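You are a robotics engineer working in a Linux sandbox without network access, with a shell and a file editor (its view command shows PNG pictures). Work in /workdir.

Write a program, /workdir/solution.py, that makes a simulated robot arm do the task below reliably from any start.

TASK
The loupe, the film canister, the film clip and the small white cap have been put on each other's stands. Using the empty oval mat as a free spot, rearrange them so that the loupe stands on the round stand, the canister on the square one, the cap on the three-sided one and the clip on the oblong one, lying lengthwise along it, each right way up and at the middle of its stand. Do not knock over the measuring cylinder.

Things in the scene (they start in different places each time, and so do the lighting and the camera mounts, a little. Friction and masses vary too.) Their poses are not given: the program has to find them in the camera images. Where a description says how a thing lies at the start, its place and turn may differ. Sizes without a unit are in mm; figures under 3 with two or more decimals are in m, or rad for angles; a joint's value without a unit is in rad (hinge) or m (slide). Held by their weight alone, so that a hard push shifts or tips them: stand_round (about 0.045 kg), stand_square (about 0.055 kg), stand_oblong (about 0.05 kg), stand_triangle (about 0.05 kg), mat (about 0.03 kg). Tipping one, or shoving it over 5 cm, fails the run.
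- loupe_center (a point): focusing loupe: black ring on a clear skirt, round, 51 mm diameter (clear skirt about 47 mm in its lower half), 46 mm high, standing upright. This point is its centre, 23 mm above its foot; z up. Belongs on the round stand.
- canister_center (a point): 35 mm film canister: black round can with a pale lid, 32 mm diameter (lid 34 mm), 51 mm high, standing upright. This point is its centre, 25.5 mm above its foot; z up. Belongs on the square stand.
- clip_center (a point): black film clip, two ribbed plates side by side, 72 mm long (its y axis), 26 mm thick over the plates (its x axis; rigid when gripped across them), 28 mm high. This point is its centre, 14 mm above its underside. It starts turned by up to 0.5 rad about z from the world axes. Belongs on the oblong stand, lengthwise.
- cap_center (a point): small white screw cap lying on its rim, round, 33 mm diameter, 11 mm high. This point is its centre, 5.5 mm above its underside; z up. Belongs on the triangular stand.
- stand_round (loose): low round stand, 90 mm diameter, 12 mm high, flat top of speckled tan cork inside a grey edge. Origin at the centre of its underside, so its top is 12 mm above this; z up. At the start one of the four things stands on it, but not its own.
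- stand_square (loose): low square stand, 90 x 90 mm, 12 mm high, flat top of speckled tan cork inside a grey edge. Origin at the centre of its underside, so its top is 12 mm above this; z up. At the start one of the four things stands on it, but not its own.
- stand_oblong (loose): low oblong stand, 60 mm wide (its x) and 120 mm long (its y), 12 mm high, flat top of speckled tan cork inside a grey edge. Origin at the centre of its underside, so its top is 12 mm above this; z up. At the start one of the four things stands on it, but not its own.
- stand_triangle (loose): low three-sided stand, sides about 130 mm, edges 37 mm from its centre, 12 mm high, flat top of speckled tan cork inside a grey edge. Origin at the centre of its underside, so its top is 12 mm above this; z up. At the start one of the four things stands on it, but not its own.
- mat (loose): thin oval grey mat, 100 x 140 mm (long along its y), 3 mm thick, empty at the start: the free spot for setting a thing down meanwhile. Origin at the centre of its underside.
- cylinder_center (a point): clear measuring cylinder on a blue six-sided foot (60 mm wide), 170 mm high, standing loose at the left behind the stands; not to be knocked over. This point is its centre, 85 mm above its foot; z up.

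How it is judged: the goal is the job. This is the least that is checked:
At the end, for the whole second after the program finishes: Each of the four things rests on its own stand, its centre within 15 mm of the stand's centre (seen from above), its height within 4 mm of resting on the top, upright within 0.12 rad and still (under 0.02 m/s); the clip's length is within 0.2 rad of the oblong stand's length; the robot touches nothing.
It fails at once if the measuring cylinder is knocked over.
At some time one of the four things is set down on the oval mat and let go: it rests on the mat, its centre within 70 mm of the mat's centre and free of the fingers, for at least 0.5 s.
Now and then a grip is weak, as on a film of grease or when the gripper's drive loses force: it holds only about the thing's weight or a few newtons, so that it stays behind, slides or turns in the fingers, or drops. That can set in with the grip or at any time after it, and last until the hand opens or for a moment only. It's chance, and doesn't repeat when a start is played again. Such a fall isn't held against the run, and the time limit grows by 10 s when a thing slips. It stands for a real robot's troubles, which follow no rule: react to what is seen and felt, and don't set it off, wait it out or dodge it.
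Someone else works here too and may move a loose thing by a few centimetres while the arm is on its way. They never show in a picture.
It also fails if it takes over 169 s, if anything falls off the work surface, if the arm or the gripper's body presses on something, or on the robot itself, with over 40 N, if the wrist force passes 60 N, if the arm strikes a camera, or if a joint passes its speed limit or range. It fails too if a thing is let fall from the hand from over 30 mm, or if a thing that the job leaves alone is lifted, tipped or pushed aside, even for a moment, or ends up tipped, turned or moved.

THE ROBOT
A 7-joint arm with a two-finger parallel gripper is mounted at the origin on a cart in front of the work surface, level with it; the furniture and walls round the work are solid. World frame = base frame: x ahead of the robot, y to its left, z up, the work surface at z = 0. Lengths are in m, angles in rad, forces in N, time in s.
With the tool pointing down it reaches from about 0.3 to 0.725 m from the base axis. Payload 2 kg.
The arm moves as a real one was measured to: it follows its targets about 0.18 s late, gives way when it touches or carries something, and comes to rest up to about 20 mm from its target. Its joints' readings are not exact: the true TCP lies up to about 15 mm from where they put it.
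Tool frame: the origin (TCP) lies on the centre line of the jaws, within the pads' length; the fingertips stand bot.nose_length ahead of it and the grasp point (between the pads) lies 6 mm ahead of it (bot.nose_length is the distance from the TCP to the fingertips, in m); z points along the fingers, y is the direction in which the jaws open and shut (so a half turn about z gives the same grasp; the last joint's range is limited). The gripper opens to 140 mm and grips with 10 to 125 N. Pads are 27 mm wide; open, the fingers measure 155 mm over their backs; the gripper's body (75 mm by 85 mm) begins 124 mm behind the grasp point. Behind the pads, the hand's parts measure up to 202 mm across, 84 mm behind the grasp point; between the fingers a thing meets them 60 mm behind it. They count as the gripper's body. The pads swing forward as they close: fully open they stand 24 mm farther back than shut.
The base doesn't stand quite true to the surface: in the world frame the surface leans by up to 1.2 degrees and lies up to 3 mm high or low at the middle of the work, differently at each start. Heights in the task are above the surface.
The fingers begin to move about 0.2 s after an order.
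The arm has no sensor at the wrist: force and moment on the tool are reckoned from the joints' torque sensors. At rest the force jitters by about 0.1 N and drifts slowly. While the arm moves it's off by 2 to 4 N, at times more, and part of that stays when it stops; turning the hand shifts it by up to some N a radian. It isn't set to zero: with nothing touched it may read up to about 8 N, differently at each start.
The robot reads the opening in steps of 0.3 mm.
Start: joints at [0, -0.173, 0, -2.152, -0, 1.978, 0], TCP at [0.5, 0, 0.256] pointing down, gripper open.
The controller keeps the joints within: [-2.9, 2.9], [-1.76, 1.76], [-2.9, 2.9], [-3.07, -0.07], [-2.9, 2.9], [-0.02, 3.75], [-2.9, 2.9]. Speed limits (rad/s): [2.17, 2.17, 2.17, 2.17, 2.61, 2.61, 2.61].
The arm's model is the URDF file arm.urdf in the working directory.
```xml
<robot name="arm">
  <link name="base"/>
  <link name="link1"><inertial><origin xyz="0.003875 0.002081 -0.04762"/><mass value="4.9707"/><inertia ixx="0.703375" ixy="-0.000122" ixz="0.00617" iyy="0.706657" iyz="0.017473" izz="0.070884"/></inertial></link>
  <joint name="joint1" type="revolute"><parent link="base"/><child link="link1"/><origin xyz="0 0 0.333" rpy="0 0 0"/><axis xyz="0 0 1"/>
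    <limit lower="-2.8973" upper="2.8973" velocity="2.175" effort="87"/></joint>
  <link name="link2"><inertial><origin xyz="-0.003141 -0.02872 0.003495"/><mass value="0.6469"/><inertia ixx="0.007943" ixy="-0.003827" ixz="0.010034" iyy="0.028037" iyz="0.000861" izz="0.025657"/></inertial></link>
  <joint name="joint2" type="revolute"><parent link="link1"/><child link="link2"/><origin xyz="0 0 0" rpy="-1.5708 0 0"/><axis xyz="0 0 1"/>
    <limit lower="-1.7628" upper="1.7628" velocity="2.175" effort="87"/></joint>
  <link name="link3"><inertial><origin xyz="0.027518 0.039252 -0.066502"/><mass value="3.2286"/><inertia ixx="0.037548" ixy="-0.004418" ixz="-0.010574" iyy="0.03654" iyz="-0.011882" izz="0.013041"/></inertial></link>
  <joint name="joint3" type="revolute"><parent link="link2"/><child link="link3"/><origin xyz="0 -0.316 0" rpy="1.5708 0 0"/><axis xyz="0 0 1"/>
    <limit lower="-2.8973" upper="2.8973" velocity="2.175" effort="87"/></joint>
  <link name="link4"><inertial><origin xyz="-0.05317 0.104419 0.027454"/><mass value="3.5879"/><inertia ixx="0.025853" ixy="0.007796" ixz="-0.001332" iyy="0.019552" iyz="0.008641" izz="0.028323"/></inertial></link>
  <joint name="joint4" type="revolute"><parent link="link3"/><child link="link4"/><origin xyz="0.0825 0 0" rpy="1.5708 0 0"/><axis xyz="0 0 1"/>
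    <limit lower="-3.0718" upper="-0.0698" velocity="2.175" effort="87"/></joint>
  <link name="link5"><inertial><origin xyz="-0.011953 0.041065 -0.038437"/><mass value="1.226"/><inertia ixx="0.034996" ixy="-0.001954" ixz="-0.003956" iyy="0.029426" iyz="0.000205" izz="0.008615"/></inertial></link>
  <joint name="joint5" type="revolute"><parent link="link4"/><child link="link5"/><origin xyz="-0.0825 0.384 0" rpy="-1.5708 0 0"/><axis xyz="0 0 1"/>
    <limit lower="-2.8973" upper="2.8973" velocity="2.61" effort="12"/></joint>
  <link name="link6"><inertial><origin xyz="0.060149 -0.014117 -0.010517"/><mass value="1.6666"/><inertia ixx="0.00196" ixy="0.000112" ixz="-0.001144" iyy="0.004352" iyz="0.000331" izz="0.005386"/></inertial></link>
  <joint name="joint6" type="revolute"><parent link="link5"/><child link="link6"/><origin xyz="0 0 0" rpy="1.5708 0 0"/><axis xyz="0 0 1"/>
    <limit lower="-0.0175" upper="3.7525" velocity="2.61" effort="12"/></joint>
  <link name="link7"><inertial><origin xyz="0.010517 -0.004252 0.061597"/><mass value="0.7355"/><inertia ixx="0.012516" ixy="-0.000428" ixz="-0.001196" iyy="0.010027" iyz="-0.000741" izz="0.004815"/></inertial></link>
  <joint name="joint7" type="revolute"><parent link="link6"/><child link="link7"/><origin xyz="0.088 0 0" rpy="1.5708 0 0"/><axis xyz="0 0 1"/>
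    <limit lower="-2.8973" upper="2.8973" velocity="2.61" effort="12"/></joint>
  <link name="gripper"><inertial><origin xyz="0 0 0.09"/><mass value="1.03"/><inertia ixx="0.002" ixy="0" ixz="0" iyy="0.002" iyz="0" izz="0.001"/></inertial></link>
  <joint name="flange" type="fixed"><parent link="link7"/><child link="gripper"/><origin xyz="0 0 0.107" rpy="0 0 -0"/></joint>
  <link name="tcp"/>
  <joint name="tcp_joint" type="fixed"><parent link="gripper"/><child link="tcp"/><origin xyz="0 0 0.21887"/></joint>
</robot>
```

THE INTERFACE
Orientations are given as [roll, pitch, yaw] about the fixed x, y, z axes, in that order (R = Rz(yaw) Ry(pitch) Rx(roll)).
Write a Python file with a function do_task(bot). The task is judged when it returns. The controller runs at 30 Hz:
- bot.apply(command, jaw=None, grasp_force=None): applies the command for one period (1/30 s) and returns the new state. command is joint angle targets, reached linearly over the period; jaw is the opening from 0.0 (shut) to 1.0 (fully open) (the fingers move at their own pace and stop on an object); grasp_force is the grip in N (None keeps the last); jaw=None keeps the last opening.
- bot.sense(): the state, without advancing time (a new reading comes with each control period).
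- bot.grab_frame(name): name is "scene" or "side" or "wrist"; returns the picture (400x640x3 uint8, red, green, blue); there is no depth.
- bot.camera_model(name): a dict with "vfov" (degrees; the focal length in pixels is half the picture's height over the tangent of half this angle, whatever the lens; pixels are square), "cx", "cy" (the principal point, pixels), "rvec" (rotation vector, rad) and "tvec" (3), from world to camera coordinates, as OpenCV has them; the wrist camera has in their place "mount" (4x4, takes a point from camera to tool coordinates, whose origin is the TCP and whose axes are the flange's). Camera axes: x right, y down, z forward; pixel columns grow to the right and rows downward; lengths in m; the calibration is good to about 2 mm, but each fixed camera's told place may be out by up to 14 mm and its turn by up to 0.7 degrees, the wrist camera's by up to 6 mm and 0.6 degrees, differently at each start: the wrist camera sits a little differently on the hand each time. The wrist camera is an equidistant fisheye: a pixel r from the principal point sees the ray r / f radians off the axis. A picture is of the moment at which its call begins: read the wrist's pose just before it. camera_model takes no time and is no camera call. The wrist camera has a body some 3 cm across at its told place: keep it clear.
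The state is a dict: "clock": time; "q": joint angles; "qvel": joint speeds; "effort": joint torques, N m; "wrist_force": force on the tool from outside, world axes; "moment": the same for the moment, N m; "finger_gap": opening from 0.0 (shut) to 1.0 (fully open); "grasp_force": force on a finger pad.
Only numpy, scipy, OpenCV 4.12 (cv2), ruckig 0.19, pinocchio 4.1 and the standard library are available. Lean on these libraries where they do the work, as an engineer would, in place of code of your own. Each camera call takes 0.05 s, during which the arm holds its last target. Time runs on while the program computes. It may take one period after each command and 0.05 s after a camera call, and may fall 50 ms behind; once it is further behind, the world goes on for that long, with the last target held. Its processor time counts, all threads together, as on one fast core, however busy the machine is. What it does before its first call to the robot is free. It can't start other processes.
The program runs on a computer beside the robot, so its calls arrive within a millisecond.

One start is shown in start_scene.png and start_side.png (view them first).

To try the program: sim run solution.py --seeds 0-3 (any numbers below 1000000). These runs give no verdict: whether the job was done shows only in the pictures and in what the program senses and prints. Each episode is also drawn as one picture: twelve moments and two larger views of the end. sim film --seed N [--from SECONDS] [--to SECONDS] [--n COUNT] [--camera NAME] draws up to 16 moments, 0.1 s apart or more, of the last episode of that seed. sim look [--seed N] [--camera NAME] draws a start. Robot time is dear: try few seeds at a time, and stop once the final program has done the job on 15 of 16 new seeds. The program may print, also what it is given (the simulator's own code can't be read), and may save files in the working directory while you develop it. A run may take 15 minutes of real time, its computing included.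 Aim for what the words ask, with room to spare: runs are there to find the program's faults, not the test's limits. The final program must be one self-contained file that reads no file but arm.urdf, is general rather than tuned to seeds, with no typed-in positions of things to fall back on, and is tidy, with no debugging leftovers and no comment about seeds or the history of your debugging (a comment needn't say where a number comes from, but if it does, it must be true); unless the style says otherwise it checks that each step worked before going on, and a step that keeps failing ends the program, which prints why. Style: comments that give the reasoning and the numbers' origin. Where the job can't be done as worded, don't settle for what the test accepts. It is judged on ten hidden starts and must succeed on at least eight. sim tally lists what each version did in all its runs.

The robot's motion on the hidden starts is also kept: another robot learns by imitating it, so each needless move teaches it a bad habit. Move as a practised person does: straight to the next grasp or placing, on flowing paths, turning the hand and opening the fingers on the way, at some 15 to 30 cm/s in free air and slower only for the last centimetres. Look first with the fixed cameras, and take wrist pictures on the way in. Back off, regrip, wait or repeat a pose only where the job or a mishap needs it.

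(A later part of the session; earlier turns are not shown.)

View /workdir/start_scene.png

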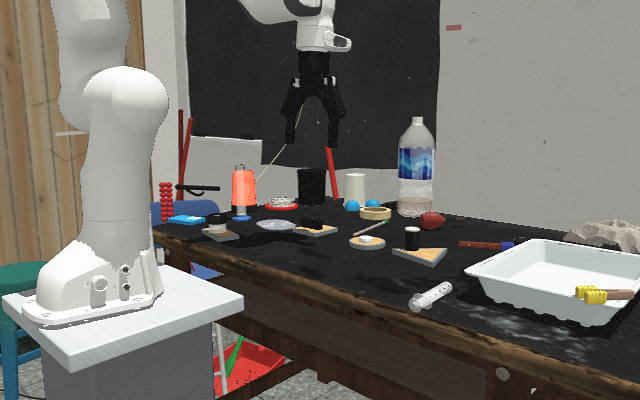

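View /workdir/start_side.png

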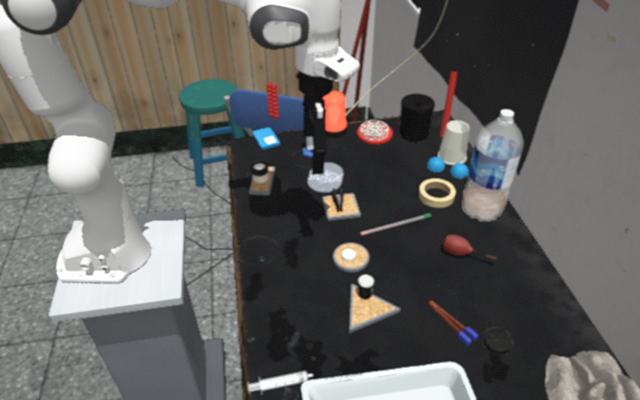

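```bash
cd /workdir; cat > probe2.py <<'E'
import numpy as np, pickle, pinocchio as pin
m=pin.buildModelFromUrdf('arm.urdf');dd=m.createData();F=m.getFrameId('tcp')
def fk(q):
    pin.framesForwardKinematics(m,dd,q);return dd.oMf[F].homogeneous.copy()
def ik(p,yaw,q):
    R=pin.rpy.rpyToMatrix(np.pi,0,yaw);q=q.copy()
    for _ in range(4):
        T=fk(q);e=np.r_[p-T[:3,3],pin.log3(R@T[:3,:3].T)]
        J=pin.computeFrameJacobian(m,dd,q,F,pin.LOCAL_WORLD_ALIGNED);Ji=np.linalg.pinv(J)
        n=np.zeros(7);n[2]=-q[2]*.3
        q+=Ji@e+n-Ji@J@n
    return q
def do_task(bot):
    L=[];I=[];S={'q':np.array([0,-.173,0,-2.152,0,1.978,0]),'x':np.array([.5,0,.256,0])}
    def step(jaw):
        s=bot.apply(S['q'],jaw);L.append((S['q'].copy(),s));return s
    def go(x,T,jaw=None,wait=20,guard=False):
        x=np.array(x);a=S['x'].copy();n=int(T*30);f0=bot.sense()['wrist_force'][2]
        for i in range(1,n+1):
            u=i/n;u=u if guard else u**3*(10-15*u+6*u*u);S['x']=a+(x-a)*u;S['q']=ik(S['x'][:3],S['x'][3],S['q']);s=step(jaw)
            if guard and s['wrist_force'][2]-f0>14:break
        for i in range(wait):step(jaw)
        s=bot.sense();I.append((s,bot.grab_frame('wrist')))
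    go([.482,-.144,.14,1.5],1.8,.5);go([.482,-.144,.085,1.5],1)
    go([.482,-.144,.14,1.5],.7)
    go([.46,.047,.15,0],1.8,.6);go([.46,.047,.11,0],1)
    go([.422,.249,.15,0],1.5,.5);go([.422,.249,.11,0],1)
    go([.662,.182,.13,0],1.5,.5);go([.662,.182,.075,0],1);go([.662,.182,.1,0],1)
    go([.65,-.104,.07,0],2,1.)
    for j in(.8,.6,.4,.2):go([.65,-.104,.07,0],.2,j)
    go([.65,-.104,-.01,0],3,.2,guard=True);go([.65,-.104,.1,0],1)
    pickle.dump((L,I,bot.camera_model('wrist')),open('data/p2.pkl','wb'))
E
sim run probe2.py --seeds 0; cat > v1.py <<'E'
from probe2 import *
import cv2
np.set_printoptions(precision=1,suppress=True,linewidth=200)
L,I,c=pickle.load(open('data/p2.pkl','rb'))
for i,(q,s) in enumerate(L):
    if i%8==0 or len(L)-160<i<len(L)-60 and i%2==0:print('%.2f'%s['clock'],fk(q)[:3,3]*1e3,(fk(s['q'])-fk(q))[:3,3]*1e3,(s['q']-q)*1e3,s['wrist_force'],'%.2f'%s['finger_gap'])
k=[0,1,3,4,5,6,7,8,10,12,13,15]
cv2.imwrite('pics/w.png',np.vstack([np.hstack([I[j][1] for j in k[i:i+3]]) for i in range(0,12,3)])[...,::-1])
E
python3 v1.py
```

View /workdir/pics/w.png

```text
seed 0: ran (31.92 s)
  peaks (forces smoothed over 0.04 s; joint_speed as a share of its limit): {'wrist_N': 17.61, 'joint_speed': 0.75}
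seed 0 drawn, picture: /workdir/pics/film_9_0.png
1 run
0.03 [500.  -0. 256.] [-0.4  0.  -4.4] [ 0.   9.9  0.   1.2  0.  -0.3  0.1] [ 2.6  3.  -4.8] 1.00
0.30 [499.4  -5.1 251.9] [ 0.2  5.1 -0.4] [  7.2   9.3   2.9  11.1   0.6 -10.9  61.7] [ 2.2  2.6 -5. ] 0.84
0.57 [496.7 -26.4 234.7] [ 1.8 20.2 12. ] [ 34.    7.5   6.2  42.7   1.6 -49.1 208.8] [ 1.5  3.5 -5.2] 0.50
0.83 [492.2 -62.  206. ] [ 3.9 26.9 19.3] [ 51.5  -1.6   2.4  52.8   2.  -68.3 318.6] [-0.6  4.5 -3.5] 0.50
1.10 [ 487.4 -101.   174.6] [ 3.4 25.8 19. ] [ 54.  -13.3  -2.4  40.7   1.3 -68.7 334.3] [-2.7  2.2 -5.2] 0.50
1.37 [ 483.7 -130.5  150.9] [ 0.9 17.5 12.1] [ 41.  -12.7  -7.   23.5   0.5 -53.1 246.5] [-5.4  0.7 -4.9] 0.50
1.63 [ 482.1 -143.   140.8] [-1.5  6.1  1.8] [ 21.9   4.8 -11.2  15.9   0.1 -31.6 106.4] [-5.1 -1.  -5.3] 0.50
1.90 [ 482. -144.  140.] [-2.   0.9 -3.8] [ 13.   17.5 -12.6  15.6   0.  -20.6  24. ] [-4.6 -0.6 -6.2] 0.50
2.17 [ 482. -144.  140.] [-1.7  1.5 -3.8] [ 13.   17.6 -11.3  15.6   0.  -20.2  17. ] [-4.7 -0.3 -6.5] 0.50
2.43 [ 482. -144.  140.] [-1.7  1.5 -3.8] [ 13.   17.6 -11.2  15.6   0.  -20.2  16.5] [-4.8 -0.4 -6.6] 0.50
2.75 [ 482.  -144.   135.2] [-1.6  1.5  1. ] [ 13.2  10.3 -11.4  20.6   0.  -32.2  16.5] [-4.9 -0.4 -6.5] 0.50
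3.02 [ 482.  -144.   112.5] [-1.   1.3 16.3] [ 13.2 -18.2 -11.4  30.    0.  -64.4  16.5] [-4.7 -0.7 -5.7] 0.50
3.28 [ 482.  -144.    89.8] [-1.6  1.4 13. ] [ 13.2 -17.8 -11.4  21.4   0.  -55.   16.5] [-5.2 -1.3 -5. ] 0.50
3.55 [ 482. -144.   85.] [-2.1  1.4 -2.8] [ 13.2  13.9 -11.4  15.2   0.  -22.9  16.4] [-7.  -0.7 -5.3] 0.50
3.82 [ 482. -144.   85.] [-2.   1.3 -5.1] [ 13.2  19.3 -11.4  15.2   0.  -18.2  16.4] [-6.8 -1.  -5.4] 0.50
4.08 [ 482. -144.   85.] [-1.9  1.3 -5.1] [ 13.2  19.3 -11.4  15.2   0.  -18.1  16.4] [-7.1 -1.  -5.3] 0.50
4.40 [ 482. -144.   90.] [ -1.9   1.3 -10.2] [ 13.2  28.9 -11.4  11.9   0.   -5.2  16.4] [-7.1 -1.  -5.3] 0.50
4.67 [ 482.  -144.   124.3] [  1.3   0.5 -38.8] [ 13.2  79.6 -11.2 -13.9   0.   82.   16.2] [-7.6 -1.2 -7.2] 0.50
4.93 [ 482. -144.  140.] [  5.4  -0.5 -21. ] [ 13.2  47.9 -11.   -2.9   0.   51.   16.2] [-6.2 -0.8 -5.8] 0.50
5.20 [ 482. -144.  140.] [ 5.5 -0.5 -7.1] [ 13.2  19.3 -11.    0.4   0.   27.8  16.2] [-6.7 -1.9 -6.2] 0.50
5.47 [ 482. -144.  140.] [ 5.2 -0.4 -7.2] [ 13.2  19.3 -11.    0.4   0.   26.9  16.2] [-6.7 -1.8 -5.9] 0.50
5.78 [ 481.9 -143.3  140. ] [ 5.3 -1.1 -7.3] [ 12.3  20.2 -11.4   1.2  -0.   26.8   9.5] [-6.7 -1.9 -6. ] 0.50
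6.05 [ 480.3 -129.4  140.8] [  6.8 -14.   -8.1] [ -10.    36.2  -13.1   18.3   -0.3   24.6 -115.4] [-7.  -2.1 -5.8] 0.60
6.32 [476.1 -92.9 142.7] [ 12.4 -33.3 -11.3] [ -54.1   71.3   -6.    51.1   -1.2   21.7 -274.4] [-5.5 -0.9 -5.6] 0.60
6.58 [470.2 -41.9 145.3] [ 16.8 -37.8 -12.9] [ -70.9   82.2   -1.9   57.2   -2.6   23.9 -358.3] [-4.5  1.7 -5.4] 0.60
6.85 [464.6   6.9 147.9] [ 16.4 -30.9 -11. ] [ -67.4   65.2    3.5   40.5   -2.9   26.1 -332.9] [-2.3  3.7 -6.4] 0.60
7.12 [461.   38.  149.5] [ 13.5 -16.5  -9.4] [ -45.6   47.6    9.6   24.3   -1.7   27.2 -210.4] [-0.5  4.7 -5.1] 0.60
7.38 [460.   46.9 150. ] [11.1 -2.2 -8.6] [-21.9  41.   16.1  18.9  -0.3  27.  -68.5] [ 2.1  3.1 -5.9] 0.60
7.65 [460.  47. 150.] [10.7  0.  -8.5] [-16.2  40.5  15.   18.4  -0.1  26.9 -23.8] [ 3.2  2.9 -6.2] 0.60
7.92 [460.  47. 150.] [10.8 -1.1 -8.5] [-16.2  40.5  12.3  18.4  -0.1  26.9 -22.7] [ 3.4  3.7 -6.4] 0.60
8.23 [460.   47.  149.9] [10.8 -1.1 -8.4] [-16.5  40.3  12.6  18.5  -0.   26.6 -22.5] [ 3.6  3.5 -6.2] 0.60
8.50 [460.   47.  141.6] [ 9.9 -1.2 -0.9] [-16.6  27.2  12.8  26.6   0.    3.7 -22.4] [ 3.9  3.7 -6. ] 0.60
8.77 [460.   47.  122.7] [ 1.9 -2.  10.7] [-16.6  -4.2  12.8  30.2   0.  -46.4 -22.2] [ 2.9  3.4 -5.8] 0.60
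9.03 [460.   47.  110.8] [-1.  -2.2  6. ] [-16.6  -3.7  12.8  17.8   0.  -35.8 -22.2] [ 1.3  2.3 -5.4] 0.60
9.30 [460.  47. 110.] [-1.3 -2.2 -3.4] [-16.6  16.7  12.8  13.9   0.  -16.5 -22.2] [ 1.3  2.6 -4.9] 0.60
9.57 [460.  47. 110.] [-1.2 -2.2 -3.7] [-16.6  17.4  12.7  13.9   0.  -15.6 -22.2] [ 1.4  2.7 -4.7] 0.60
9.83 [460.  47. 110.] [-1.2 -2.2 -3.7] [-16.6  17.4  12.7  13.9   0.  -15.6 -22.2] [ 1.3  2.5 -4.7] 0.60
10.15 [458.4  55.5 111.7] [  0.4 -10.4  -5.4] [-31.4  22.5   9.5  14.5  -0.5 -11.2 -39.3] [ 1.6  2.4 -4.8] 0.51
10.42 [450.7  96.3 119.8] [  6.2 -34.8 -13.4] [-78.8  39.7   2.6   9.7  -1.8  11.  -89.5] [ 1.8  1.6 -5. ] 0.50
10.68 [438.6 160.6 132.5] [ 11.5 -46.3 -20.8] [-101.1   35.    -0.5  -20.8   -2.4   48.5 -113.9] [ 2.8  2.4 -5.3] 0.50
10.95 [427.7 219.  144.1] [ 10.7 -35.5 -18.4] [-80.2   9.3   4.1 -45.6  -1.4  62.5 -91.3] [ 2.1  4.1 -6.5] 0.50
11.22 [422.4 246.7 149.5] [  3.5 -13.3  -9.4] [-37.3  -7.4  10.7 -39.5  -0.4  47.2 -45.1] [ 0.2  3.6 -7. ] 0.50
11.48 [422. 249. 150.] [ 0.8  0.1 -5.3] [-13.5  -3.3  13.3 -23.6  -0.   37.3 -20. ] [ 0.1  3.3 -6.8] 0.50
11.75 [422. 249. 150.] [ 1.7 -0.9 -6.6] [-13.5   1.4  10.6 -21.3  -0.   37.2 -19.9] [ 0.7  3.  -6.5] 0.50
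12.02 [422. 249. 150.] [ 1.8 -0.9 -6.6] [-13.5   1.7  10.4 -21.   -0.   37.2 -19.9] [ 0.8  3.2 -6.7] 0.50
12.33 [422.  249.  146.5] [ 1.9 -0.9 -3.2] [-13.9  -3.4  10.8 -16.9   0.   28.1 -19.9] [ 0.9  3.3 -6.3] 0.50
12.60 [422. 249. 130.] [ 0.3 -1.8  8.7] [-13.9 -19.7  10.8   0.9   0.  -15.6 -19.9] [ 2.   3.7 -5.7] 0.50
12.87 [422.  249.  113.5] [-1.  -2.5  9.8] [-13.9 -13.7  10.7  16.    0.  -41.6 -19.9] [ 2.3  3.5 -5.4] 0.50
13.13 [422. 249. 110.] [-0.3 -2.1 -1.9] [-13.9  13.1  10.6  14.8   0.  -19.6 -19.9] [ 2.5  3.1 -5.3] 0.50
13.40 [422. 249. 110.] [-0.2 -2.  -3.9] [-13.9  17.6  10.6  14.8   0.  -16.1 -19.9] [ 2.   2.9 -5.1] 0.50
13.67 [422. 249. 110.] [-0.2 -2.  -3.9] [-13.9  17.6  10.6  14.8   0.  -16.  -19.9] [ 2.1  2.9 -5.1] 0.50
13.98 [424.8 248.2 110.2] [-2.9 -1.2 -4.1] [-10.6  12.6  11.5   8.    0.  -14.2 -15.8] [ 2.  3. -5.] 0.50
14.25 [457.7 239.  113. ] [-31.7   5.4  -6. ] [ 31.9 -47.    7.7 -73.6  -0.3  11.9  32. ] [ 0.6  3.5 -5.3] 0.50
14.52 [527.  219.7 118.8] [-57.7  14.9  -4. ] [  65.7 -129.2    3.1 -189.3   -1.4   74.9   77.2] [ 0.7  3.2 -4.9] 0.50
14.78 [603.5 198.3 125.1] [-58.5  12.1  -2.7] [  52.8 -156.6   -1.3 -242.    -1.6  108.4   62.9] [ 2.1  3.6 -5.7] 0.50
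15.05 [651.9 184.8 129.2] [-35.4   4.3  -3.4] [  25.7 -111.9   -3.8 -187.4   -0.7   94.8   35.9] [ 2.   2.4 -4.4] 0.50
15.32 [662. 182. 130.] [-6.2 -1.4 -6.5] [  5.7 -28.1  -5.1 -66.   -0.   53.6  16.2] [ 2.4  2.  -4.9] 0.50
15.58 [662. 182. 130.] [ 1.5 -0.4 -7.7] [  4.   -1.7  -5.  -26.9  -0.   39.8  14.6] [ 1.2  2.2 -5.8] 0.50
15.85 [662. 182. 130.] [ 1.9 -0.3 -6.7] [  4.   -1.7  -5.  -24.1  -0.   37.3  14.6] [ 1.5  2.6 -5.7] 0.50
16.17 [662.  182.  128.9] [ 1.9 -0.3 -5.6] [  4.1  -2.7  -5.1 -22.9   0.   35.   14.6] [ 1.6  2.6 -5.9] 0.50
16.43 [662.  182.  112.5] [ 1.3 -0.5  8.6] [  4.1 -16.9  -5.1  -6.9   0.    1.6  14.6] [ 1.5  2.5 -5.2] 0.50
16.70 [662.  182.   86.5] [-2.5 -1.5 16.3] [  4.1 -20.2  -5.1  13.7   0.  -43.1  14.6] [ 1.   3.9 -5.8] 0.50
16.97 [662.  182.   75.1] [-0.9 -1.1  1.9] [  4.1   6.1  -5.1  18.5   0.  -26.1  14.6] [ 2.   2.2 -6.7] 0.50
17.23 [662. 182.  75.] [-0.7 -1.1 -5.6] [  4.1  18.2  -5.1  18.5   0.  -15.7  14.6] [ 2.1  2.6 -4.5] 0.50
17.50 [662. 182.  75.] [-0.5 -1.  -5.5] [  4.1  18.2  -5.1  18.5   0.  -14.9  14.6] [ 2.   2.3 -5.1] 0.50
17.82 [662.  182.   75.1] [-0.5 -1.  -5.6] [  4.1  18.3  -5.1  18.4   0.  -14.8  14.6] [ 1.8  2.4 -5.2] 0.50
18.08 [662.  182.   80.2] [ -0.5  -1.  -10.8] [ 4.1 25.1 -5.1 15.3  0.  -4.9 14.6] [ 2.   2.5 -5.4] 0.50
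18.35 [662.  182.   92.1] [  0.5  -0.8 -20.1] [ 4.1 36.3 -5.1  7.4  0.  18.  14.6] [ 1.9  1.7 -6.2] 0.50
18.62 [662.  182.   99.5] [  4.7   0.4 -16.1] [ 4.1 28.9 -5.1  2.1  0.  32.6 14.6] [ 1.8  2.2 -5. ] 0.50
18.88 [662. 182. 100.] [  6.7   1.  -10.7] [ 4.1 21.1 -5.1  1.7  0.  33.6 14.6] [ 1.8  2.6 -5.5] 0.50
19.15 [662. 182. 100.] [  6.7   1.  -10.7] [ 4.1 21.1 -5.1  1.7  0.  33.5 14.6] [ 2.   2.5 -5.7] 0.50
19.42 [662. 182. 100.] [  6.7   1.  -10.7] [ 4.1 21.1 -5.1  1.7  0.  33.5 14.6] [ 1.8  2.5 -5.7] 0.50
19.73 [661.8 176.5  99.4] [  6.9   6.5 -10.1] [11.2 25.6 -4.5 10.6 -0.3 29.1 22.3] [ 1.9  2.7 -5.4] 0.60
20.00 [660.5 147.1  96.3] [10.1 28.  -7.2] [39.6 47.1 -2.9 53.7 -1.3  7.3 50.1] [ 1.8  4.6 -4.7] 1.00
20.27 [658.2  91.2  90.5] [11.8 43.3 -6.3] [ 62.4  66.6  -1.2  91.2  -2.2 -26.8  73.9] [ 2.1  3.9 -6.4] 1.00
20.53 [655.3  21.2  83.1] [10.7 46.7 -4.6] [ 71.3  57.8  -1.2  84.1  -2.7 -40.1  83.6] [ 3.3  3.  -5.4] 1.00
20.80 [652.5 -44.   76.3] [ 8.6 38.6 -4.7] [ 62.5  39.1  -2.5  53.9  -2.4 -29.9  74.4] [ 1.4  3.6 -5. ] 1.00
21.07 [650.7 -87.4  71.7] [ 4.5 21.7 -4.9] [ 38.6  25.1  -4.3  30.9  -1.4 -21.5  49.9] [ 1.6  2.6 -5.1] 1.00
21.33 [ 650.  -103.2   70.1] [ 0.9  4.5 -3.7] [ 13.7  18.1  -6.1  22.8  -0.4 -19.9  24. ] [ 1.2  3.8 -4.4] 1.00
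21.60 [ 650. -104.   70.] [ 0.1 -0.8 -3.6] [  5.7  17.7  -6.5  22.4  -0.1 -19.7  15.4] [ 1.8  4.8 -4.8] 1.00
21.87 [ 650. -104.   70.] [ 0.1 -0.8 -3.6] [  5.7  17.7  -6.4  22.4  -0.1 -19.6  15.4] [ 1.8  4.8 -4.9] 1.00
22.13 [ 650. -104.   70.] [ 0.1 -0.8 -3.6] [  5.7  17.7  -6.4  22.4  -0.1 -19.6  15.4] [ 1.6  4.9 -5. ] 1.00
22.45 [ 650. -104.   70.] [ 0.1 -0.8 -3.6] [  5.8  17.7  -6.5  22.4   0.  -19.5  15.3] [ 1.8  4.9 -5.4] 0.90
22.72 [ 650. -104.   70.] [ 0.1 -0.8 -3.6] [  5.8  17.7  -6.5  22.3   0.  -19.5  15.3] [ 1.7  4.8 -5. ] 0.80
22.98 [ 650. -104.   70.] [ 0.1 -0.8 -3.6] [  5.8  17.7  -6.5  22.3   0.  -19.5  15.3] [ 1.8  4.9 -5.1] 0.80
23.30 [ 650. -104.   70.] [ 0.1 -0.8 -3.6] [  5.8  17.7  -6.5  22.3   0.  -19.5  15.3] [ 1.8  4.9 -5.1] 0.80
23.57 [ 650. -104.   70.] [ 0.1 -0.8 -3.6] [  5.8  17.7  -6.5  22.3   0.  -19.4  15.3] [ 1.8  4.9 -5.1] 0.60
23.83 [ 650. -104.   70.] [ 0.1 -0.8 -3.6] [  5.8  17.7  -6.5  22.3   0.  -19.4  15.3] [ 1.7  4.7 -5.1] 0.60
24.15 [ 650. -104.   70.] [ 0.1 -0.8 -3.6] [  5.8  17.7  -6.5  22.3   0.  -19.4  15.3] [ 1.8  4.7 -5. ] 0.60
24.42 [ 650. -104.   70.] [ 0.1 -0.8 -3.6] [  5.8  17.7  -6.5  22.3   0.  -19.4  15.3] [ 1.8  4.7 -5.1] 0.40
24.68 [ 650. -104.   70.] [ 0.1 -0.8 -3.6] [  5.8  17.7  -6.5  22.3   0.  -19.4  15.3] [ 1.8  4.8 -5.1] 0.40
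25.00 [ 650. -104.   70.] [ 0.1 -0.8 -3.6] [  5.8  17.7  -6.5  22.3   0.  -19.4  15.3] [ 1.6  4.8 -5.1] 0.40
25.20 [ 650. -104.   70.] [ 0.1 -0.8 -3.6] [  5.8  17.7  -6.5  22.3   0.  -19.4  15.3] [ 1.7  4.8 -5.3] 0.30
25.27 [ 650. -104.   70.] [ 0.1 -0.8 -3.6] [  5.8  17.7  -6.5  22.3   0.  -19.4  15.3] [ 1.6  4.7 -5.2] 0.21
25.33 [ 650. -104.   70.] [ 0.1 -0.8 -3.6] [  5.8  17.7  -6.5  22.3   0.  -19.4  15.3] [ 1.7  4.8 -5.2] 0.20
25.40 [ 650. -104.   70.] [ 0.1 -0.8 -3.6] [  5.8  17.7  -6.5  22.3   0.  -19.4  15.3] [ 1.7  4.6 -5.2] 0.20
25.47 [ 650. -104.   70.] [ 0.1 -0.8 -3.6] [  5.8  17.7  -6.5  22.3   0.  -19.4  15.3] [ 1.7  4.7 -5.1] 0.20
25.53 [ 650. -104.   70.] [ 0.1 -0.8 -3.6] [  5.8  17.7  -6.5  22.3   0.  -19.4  15.3] [ 1.5  4.8 -5. ] 0.20
25.60 [ 650. -104.   70.] [ 0.1 -0.8 -3.6] [  5.8  17.7  -6.5  22.3   0.  -19.4  15.3] [ 1.7  4.6 -5.1] 0.20
25.67 [ 650. -104.   70.] [ 0.1 -0.8 -3.6] [  5.8  17.7  -6.5  22.3   0.  -19.4  15.3] [ 1.8  4.7 -5.1] 0.20
25.73 [ 650. -104.   70.] [ 0.1 -0.8 -3.6] [  5.8  17.7  -6.5  22.3   0.  -19.4  15.3] [ 1.7  4.6 -4.9] 0.20
25.80 [ 650. -104.   70.] [ 0.1 -0.8 -3.6] [  5.8  17.7  -6.5  22.3   0.  -19.4  15.3] [ 1.5  4.7 -5.1] 0.20
25.92 [ 650.  -104.    68.2] [ 0.1 -0.8 -1.8] [  5.8  15.2  -6.5  23.2   0.  -22.9  15.3] [ 1.6  4.8 -5.1] 0.20
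25.98 [ 650.  -104.    66.4] [ 0.1 -0.8 -0.1] [  5.8  12.6  -6.5  23.9   0.  -26.1  15.3] [ 1.7  4.8 -4.7] 0.20
26.05 [ 650.  -104.    64.7] [ 0.1 -0.8  1.4] [  5.8  10.   -6.5  23.8   0.  -28.1  15.3] [ 1.8  4.8 -4.5] 0.20
26.12 [ 650.  -104.    62.9] [-0.1 -0.8  2.4] [  5.8   7.6  -6.5  22.8   0.  -29.1  15.3] [ 1.7  4.5 -4.5] 0.20
26.18 [ 650.  -104.    61.1] [-0.3 -0.7  3. ] [  5.8   5.9  -6.5  21.7   0.  -29.4  15.3] [ 1.7  4.2 -4.7] 0.20
26.25 [ 650.  -104.    59.3] [-0.5 -0.7  3.1] [  5.8   5.   -6.5  20.6   0.  -29.3  15.3] [ 1.6  4.  -4.9] 0.20
26.32 [ 650.  -104.    57.6] [-0.7 -0.7  3.1] [  5.8   4.7  -6.5  19.9   0.  -28.9  15.3] [ 1.3  3.7 -5.3] 0.20
26.38 [ 650.  -104.    55.8] [-0.8 -0.7  2.8] [  5.8   4.8  -6.5  19.5   0.  -28.6  15.3] [ 0.9  3.4 -5.6] 0.20
26.45 [ 650. -104.   54.] [-0.8 -0.7  2.6] [  5.8   5.1  -6.5  19.3   0.  -28.2  15.3] [ 1.1  3.2 -5.3] 0.20
26.52 [ 650.  -104.    52.2] [-0.8 -0.7  2.4] [  5.8   5.4  -6.5  19.3   0.  -28.   15.3] [ 0.9  3.3 -5.1] 0.20
26.58 [ 650.  -104.    50.4] [-0.8 -0.7  2.2] [  5.8   5.6  -6.5  19.3   0.  -27.9  15.3] [ 0.7  2.9 -5.4] 0.20
26.65 [ 650.  -104.    48.7] [-0.8 -0.7  2.2] [  5.8   5.7  -6.5  19.4   0.  -27.8  15.3] [ 0.8  2.7 -5.7] 0.20
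26.72 [ 650.  -104.    46.9] [-0.8 -0.7  2.2] [  5.8   5.7  -6.5  19.4   0.  -27.8  15.3] [ 0.8  2.8 -5.7] 0.20
26.78 [ 650.  -104.    45.1] [-0.8 -0.7  2.2] [  5.8   5.6  -6.5  19.4   0.  -27.9  15.3] [ 1.2  2.2 -5.6] 0.20
26.85 [ 650.  -104.    43.3] [-0.8 -0.7  2.2] [  5.8   5.5  -6.5  19.3   0.  -27.9  15.3] [ 0.8  2.1 -5.6] 0.20
26.92 [ 650.  -104.    41.6] [-0.8 -0.7  2.3] [  5.8   5.4  -6.5  19.2   0.  -27.9  15.3] [ 1.   2.1 -5.7] 0.20
26.98 [ 650.  -104.    39.8] [-0.8 -0.7  2.3] [  5.8   5.3  -6.5  19.2   0.  -27.9  15.3] [ 0.9  2.3 -5.6] 0.20
27.05 [ 650. -104.   38.] [-0.8 -0.7  2.3] [  5.8   5.2  -6.5  19.1   0.  -27.9  15.3] [ 1.4  2.6 -5.8] 0.20
27.12 [ 650.  -104.    36.2] [-0.8 -0.7  2.3] [  5.8   5.1  -6.5  19.    0.  -27.9  15.3] [ 1.6  2.7 -6.2] 0.20
27.18 [ 650.  -104.    34.4] [-0.8 -0.7  2.3] [  5.8   5.   -6.5  18.9   0.  -27.9  15.3] [ 1.9  2.9 -5.8] 0.20
27.25 [ 650.  -104.    32.7] [-0.8 -0.7  2.3] [  5.8   4.9  -6.5  18.8   0.  -27.8  15.3] [ 2.   3.1 -6. ] 0.20
27.32 [ 650.  -104.    30.9] [-0.7 -0.7  2.4] [  5.8   4.8  -6.5  18.8   0.  -27.9  15.3] [0.3 3.  2. ] 0.20
27.38 [ 650.  -104.    29.1] [-0.6 -0.8  4.2] [  5.8   1.9  -6.5  19.1   0.  -30.5  15.3] [ 1.2  3.  -1. ] 0.20
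27.45 [ 650.  -104.    27.3] [-0.5 -0.8  6. ] [  5.8  -1.   -6.5  19.4   0.  -33.6  15.3] [ 1.   3.  -1.3] 0.20
27.52 [ 650.  -104.    25.6] [-0.5 -0.8  7.8] [  5.8  -4.   -6.5  19.7   0.  -36.9  15.3] [ 1.   3.1 -1.1] 0.20
27.58 [ 650.  -104.    23.8] [-0.5 -0.8  9.5] [  5.8  -6.9  -6.5  19.7   0.  -39.8  15.3] [ 0.7  3.  -0.1] 0.20
27.65 [ 650. -104.   22.] [-0.6 -0.8 11.2] [  5.8  -9.9  -6.5  19.7   0.  -42.6  15.3] [0.3 3.1 0.9] 0.20
27.72 [ 650.  -104.    20.2] [-0.6 -0.8 12.9] [  5.8 -12.9  -6.5  19.7   0.  -45.5  15.3] [0.  3.2 1.9] 0.20
27.78 [ 650.  -104.    18.4] [-0.6 -0.8 14.6] [  5.8 -15.9  -6.5  19.7   0.  -48.4  15.3] [-0.3  3.2  3.2] 0.20
27.85 [ 650.  -104.    16.7] [-0.6 -0.8 16.3] [  5.8 -19.   -6.5  19.7   0.  -51.4  15.3] [-0.8  3.2  4.2] 0.20
27.92 [ 650.  -104.    14.9] [-0.6 -0.8 18.1] [  5.8 -22.   -6.5  19.6   0.  -54.3  15.3] [-1.   3.2  5.4] 0.20
27.98 [ 650.  -104.    13.1] [-0.6 -0.8 19.8] [  5.8 -25.1  -6.5  19.5   0.  -57.2  15.3] [-1.5  3.2  6.4] 0.20
28.05 [ 650.  -104.    11.3] [-0.6 -0.8 21.5] [  5.8 -28.1  -6.5  19.4   0.  -60.1  15.3] [-1.7  3.3  7.5] 0.20
28.12 [ 650.  -104.     9.6] [-0.6 -0.8 23.2] [  5.8 -31.2  -6.5  19.3   0.  -63.   15.3] [-2.1  3.4  8.7] 0.20
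28.18 [ 650.  -104.     7.8] [-0.6 -0.7 25. ] [  5.8 -34.3  -6.5  19.2   0.  -65.9  15.3] [-2.2  3.4  9.7] 0.20
28.25 [ 650.  -104.     7.8] [-0.7 -0.7 24.9] [  5.8 -34.3  -6.5  19.    0.  -65.7  15.3] [-2.5  3.4 10.6] 0.20
28.32 [ 650.  -104.     7.8] [-0.6 -0.7 24.9] [  5.8 -34.3  -6.5  19.    0.  -65.6  15.3] [-2.3  3.5 10.1] 0.20
28.38 [ 650.  -104.     7.8] [ 0.  -0.9 24.9] [  5.8 -34.3  -6.5  18.5   0.  -62.7  15.3] [-1.2  3.2  9.9] 0.20
28.45 [ 650.  -104.     7.8] [ 0.6 -0.9 24.9] [  5.8 -34.3  -6.5  18.    0.  -60.2  15.3] [-1.3  3.5  9.7] 0.20
28.52 [ 650.  -104.     7.8] [ 0.9 -1.  25. ] [  5.8 -34.3  -6.5  17.7   0.  -58.8  15.3] [-1.1  3.2  9.8] 0.20
28.78 [ 650.  -104.     7.8] [ 1.1 -1.  25. ] [  5.8 -34.3  -6.5  17.5   0.  -57.9  15.3] [-0.9  3.5  9.6] 0.20
29.10 [ 650.  -104.    13.1] [ 1.1 -1.  19.6] [  5.8 -25.   -6.5  17.4   0.  -48.4  15.3] [-1.1  3.5  9.6] 0.20
29.37 [ 650.  -104.    48.1] [  1.4  -1.1 -14.8] [ 5.8 31.6 -6.5 10.8  0.  15.7 15.3] [ 1.3  3.4 -1.6] 0.20
29.63 [ 650.  -104.    88.8] [  5.2  -1.6 -42.7] [ 5.8 72.8 -6.5 -4.6  0.  83.1 15.2] [ 2.   3.1 -8.4] 0.20
29.90 [ 650. -104.  100.] [  7.3  -1.9 -15.1] [ 5.8 30.4 -6.5  3.   0.  41.2 15.2] [ 1.3  4.7 -5. ] 0.20
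30.17 [ 650. -104.  100.] [ 6.8 -1.7 -6.3] [ 5.8 15.3 -6.4  3.   0.  28.1 15.2] [ 2.2  3.8 -5.2] 0.20
30.43 [ 650. -104.  100.] [ 6.6 -1.7 -6.3] [ 5.8 15.3 -6.4  3.   0.  27.5 15.2] [ 2.2  3.7 -5.1] 0.20
```

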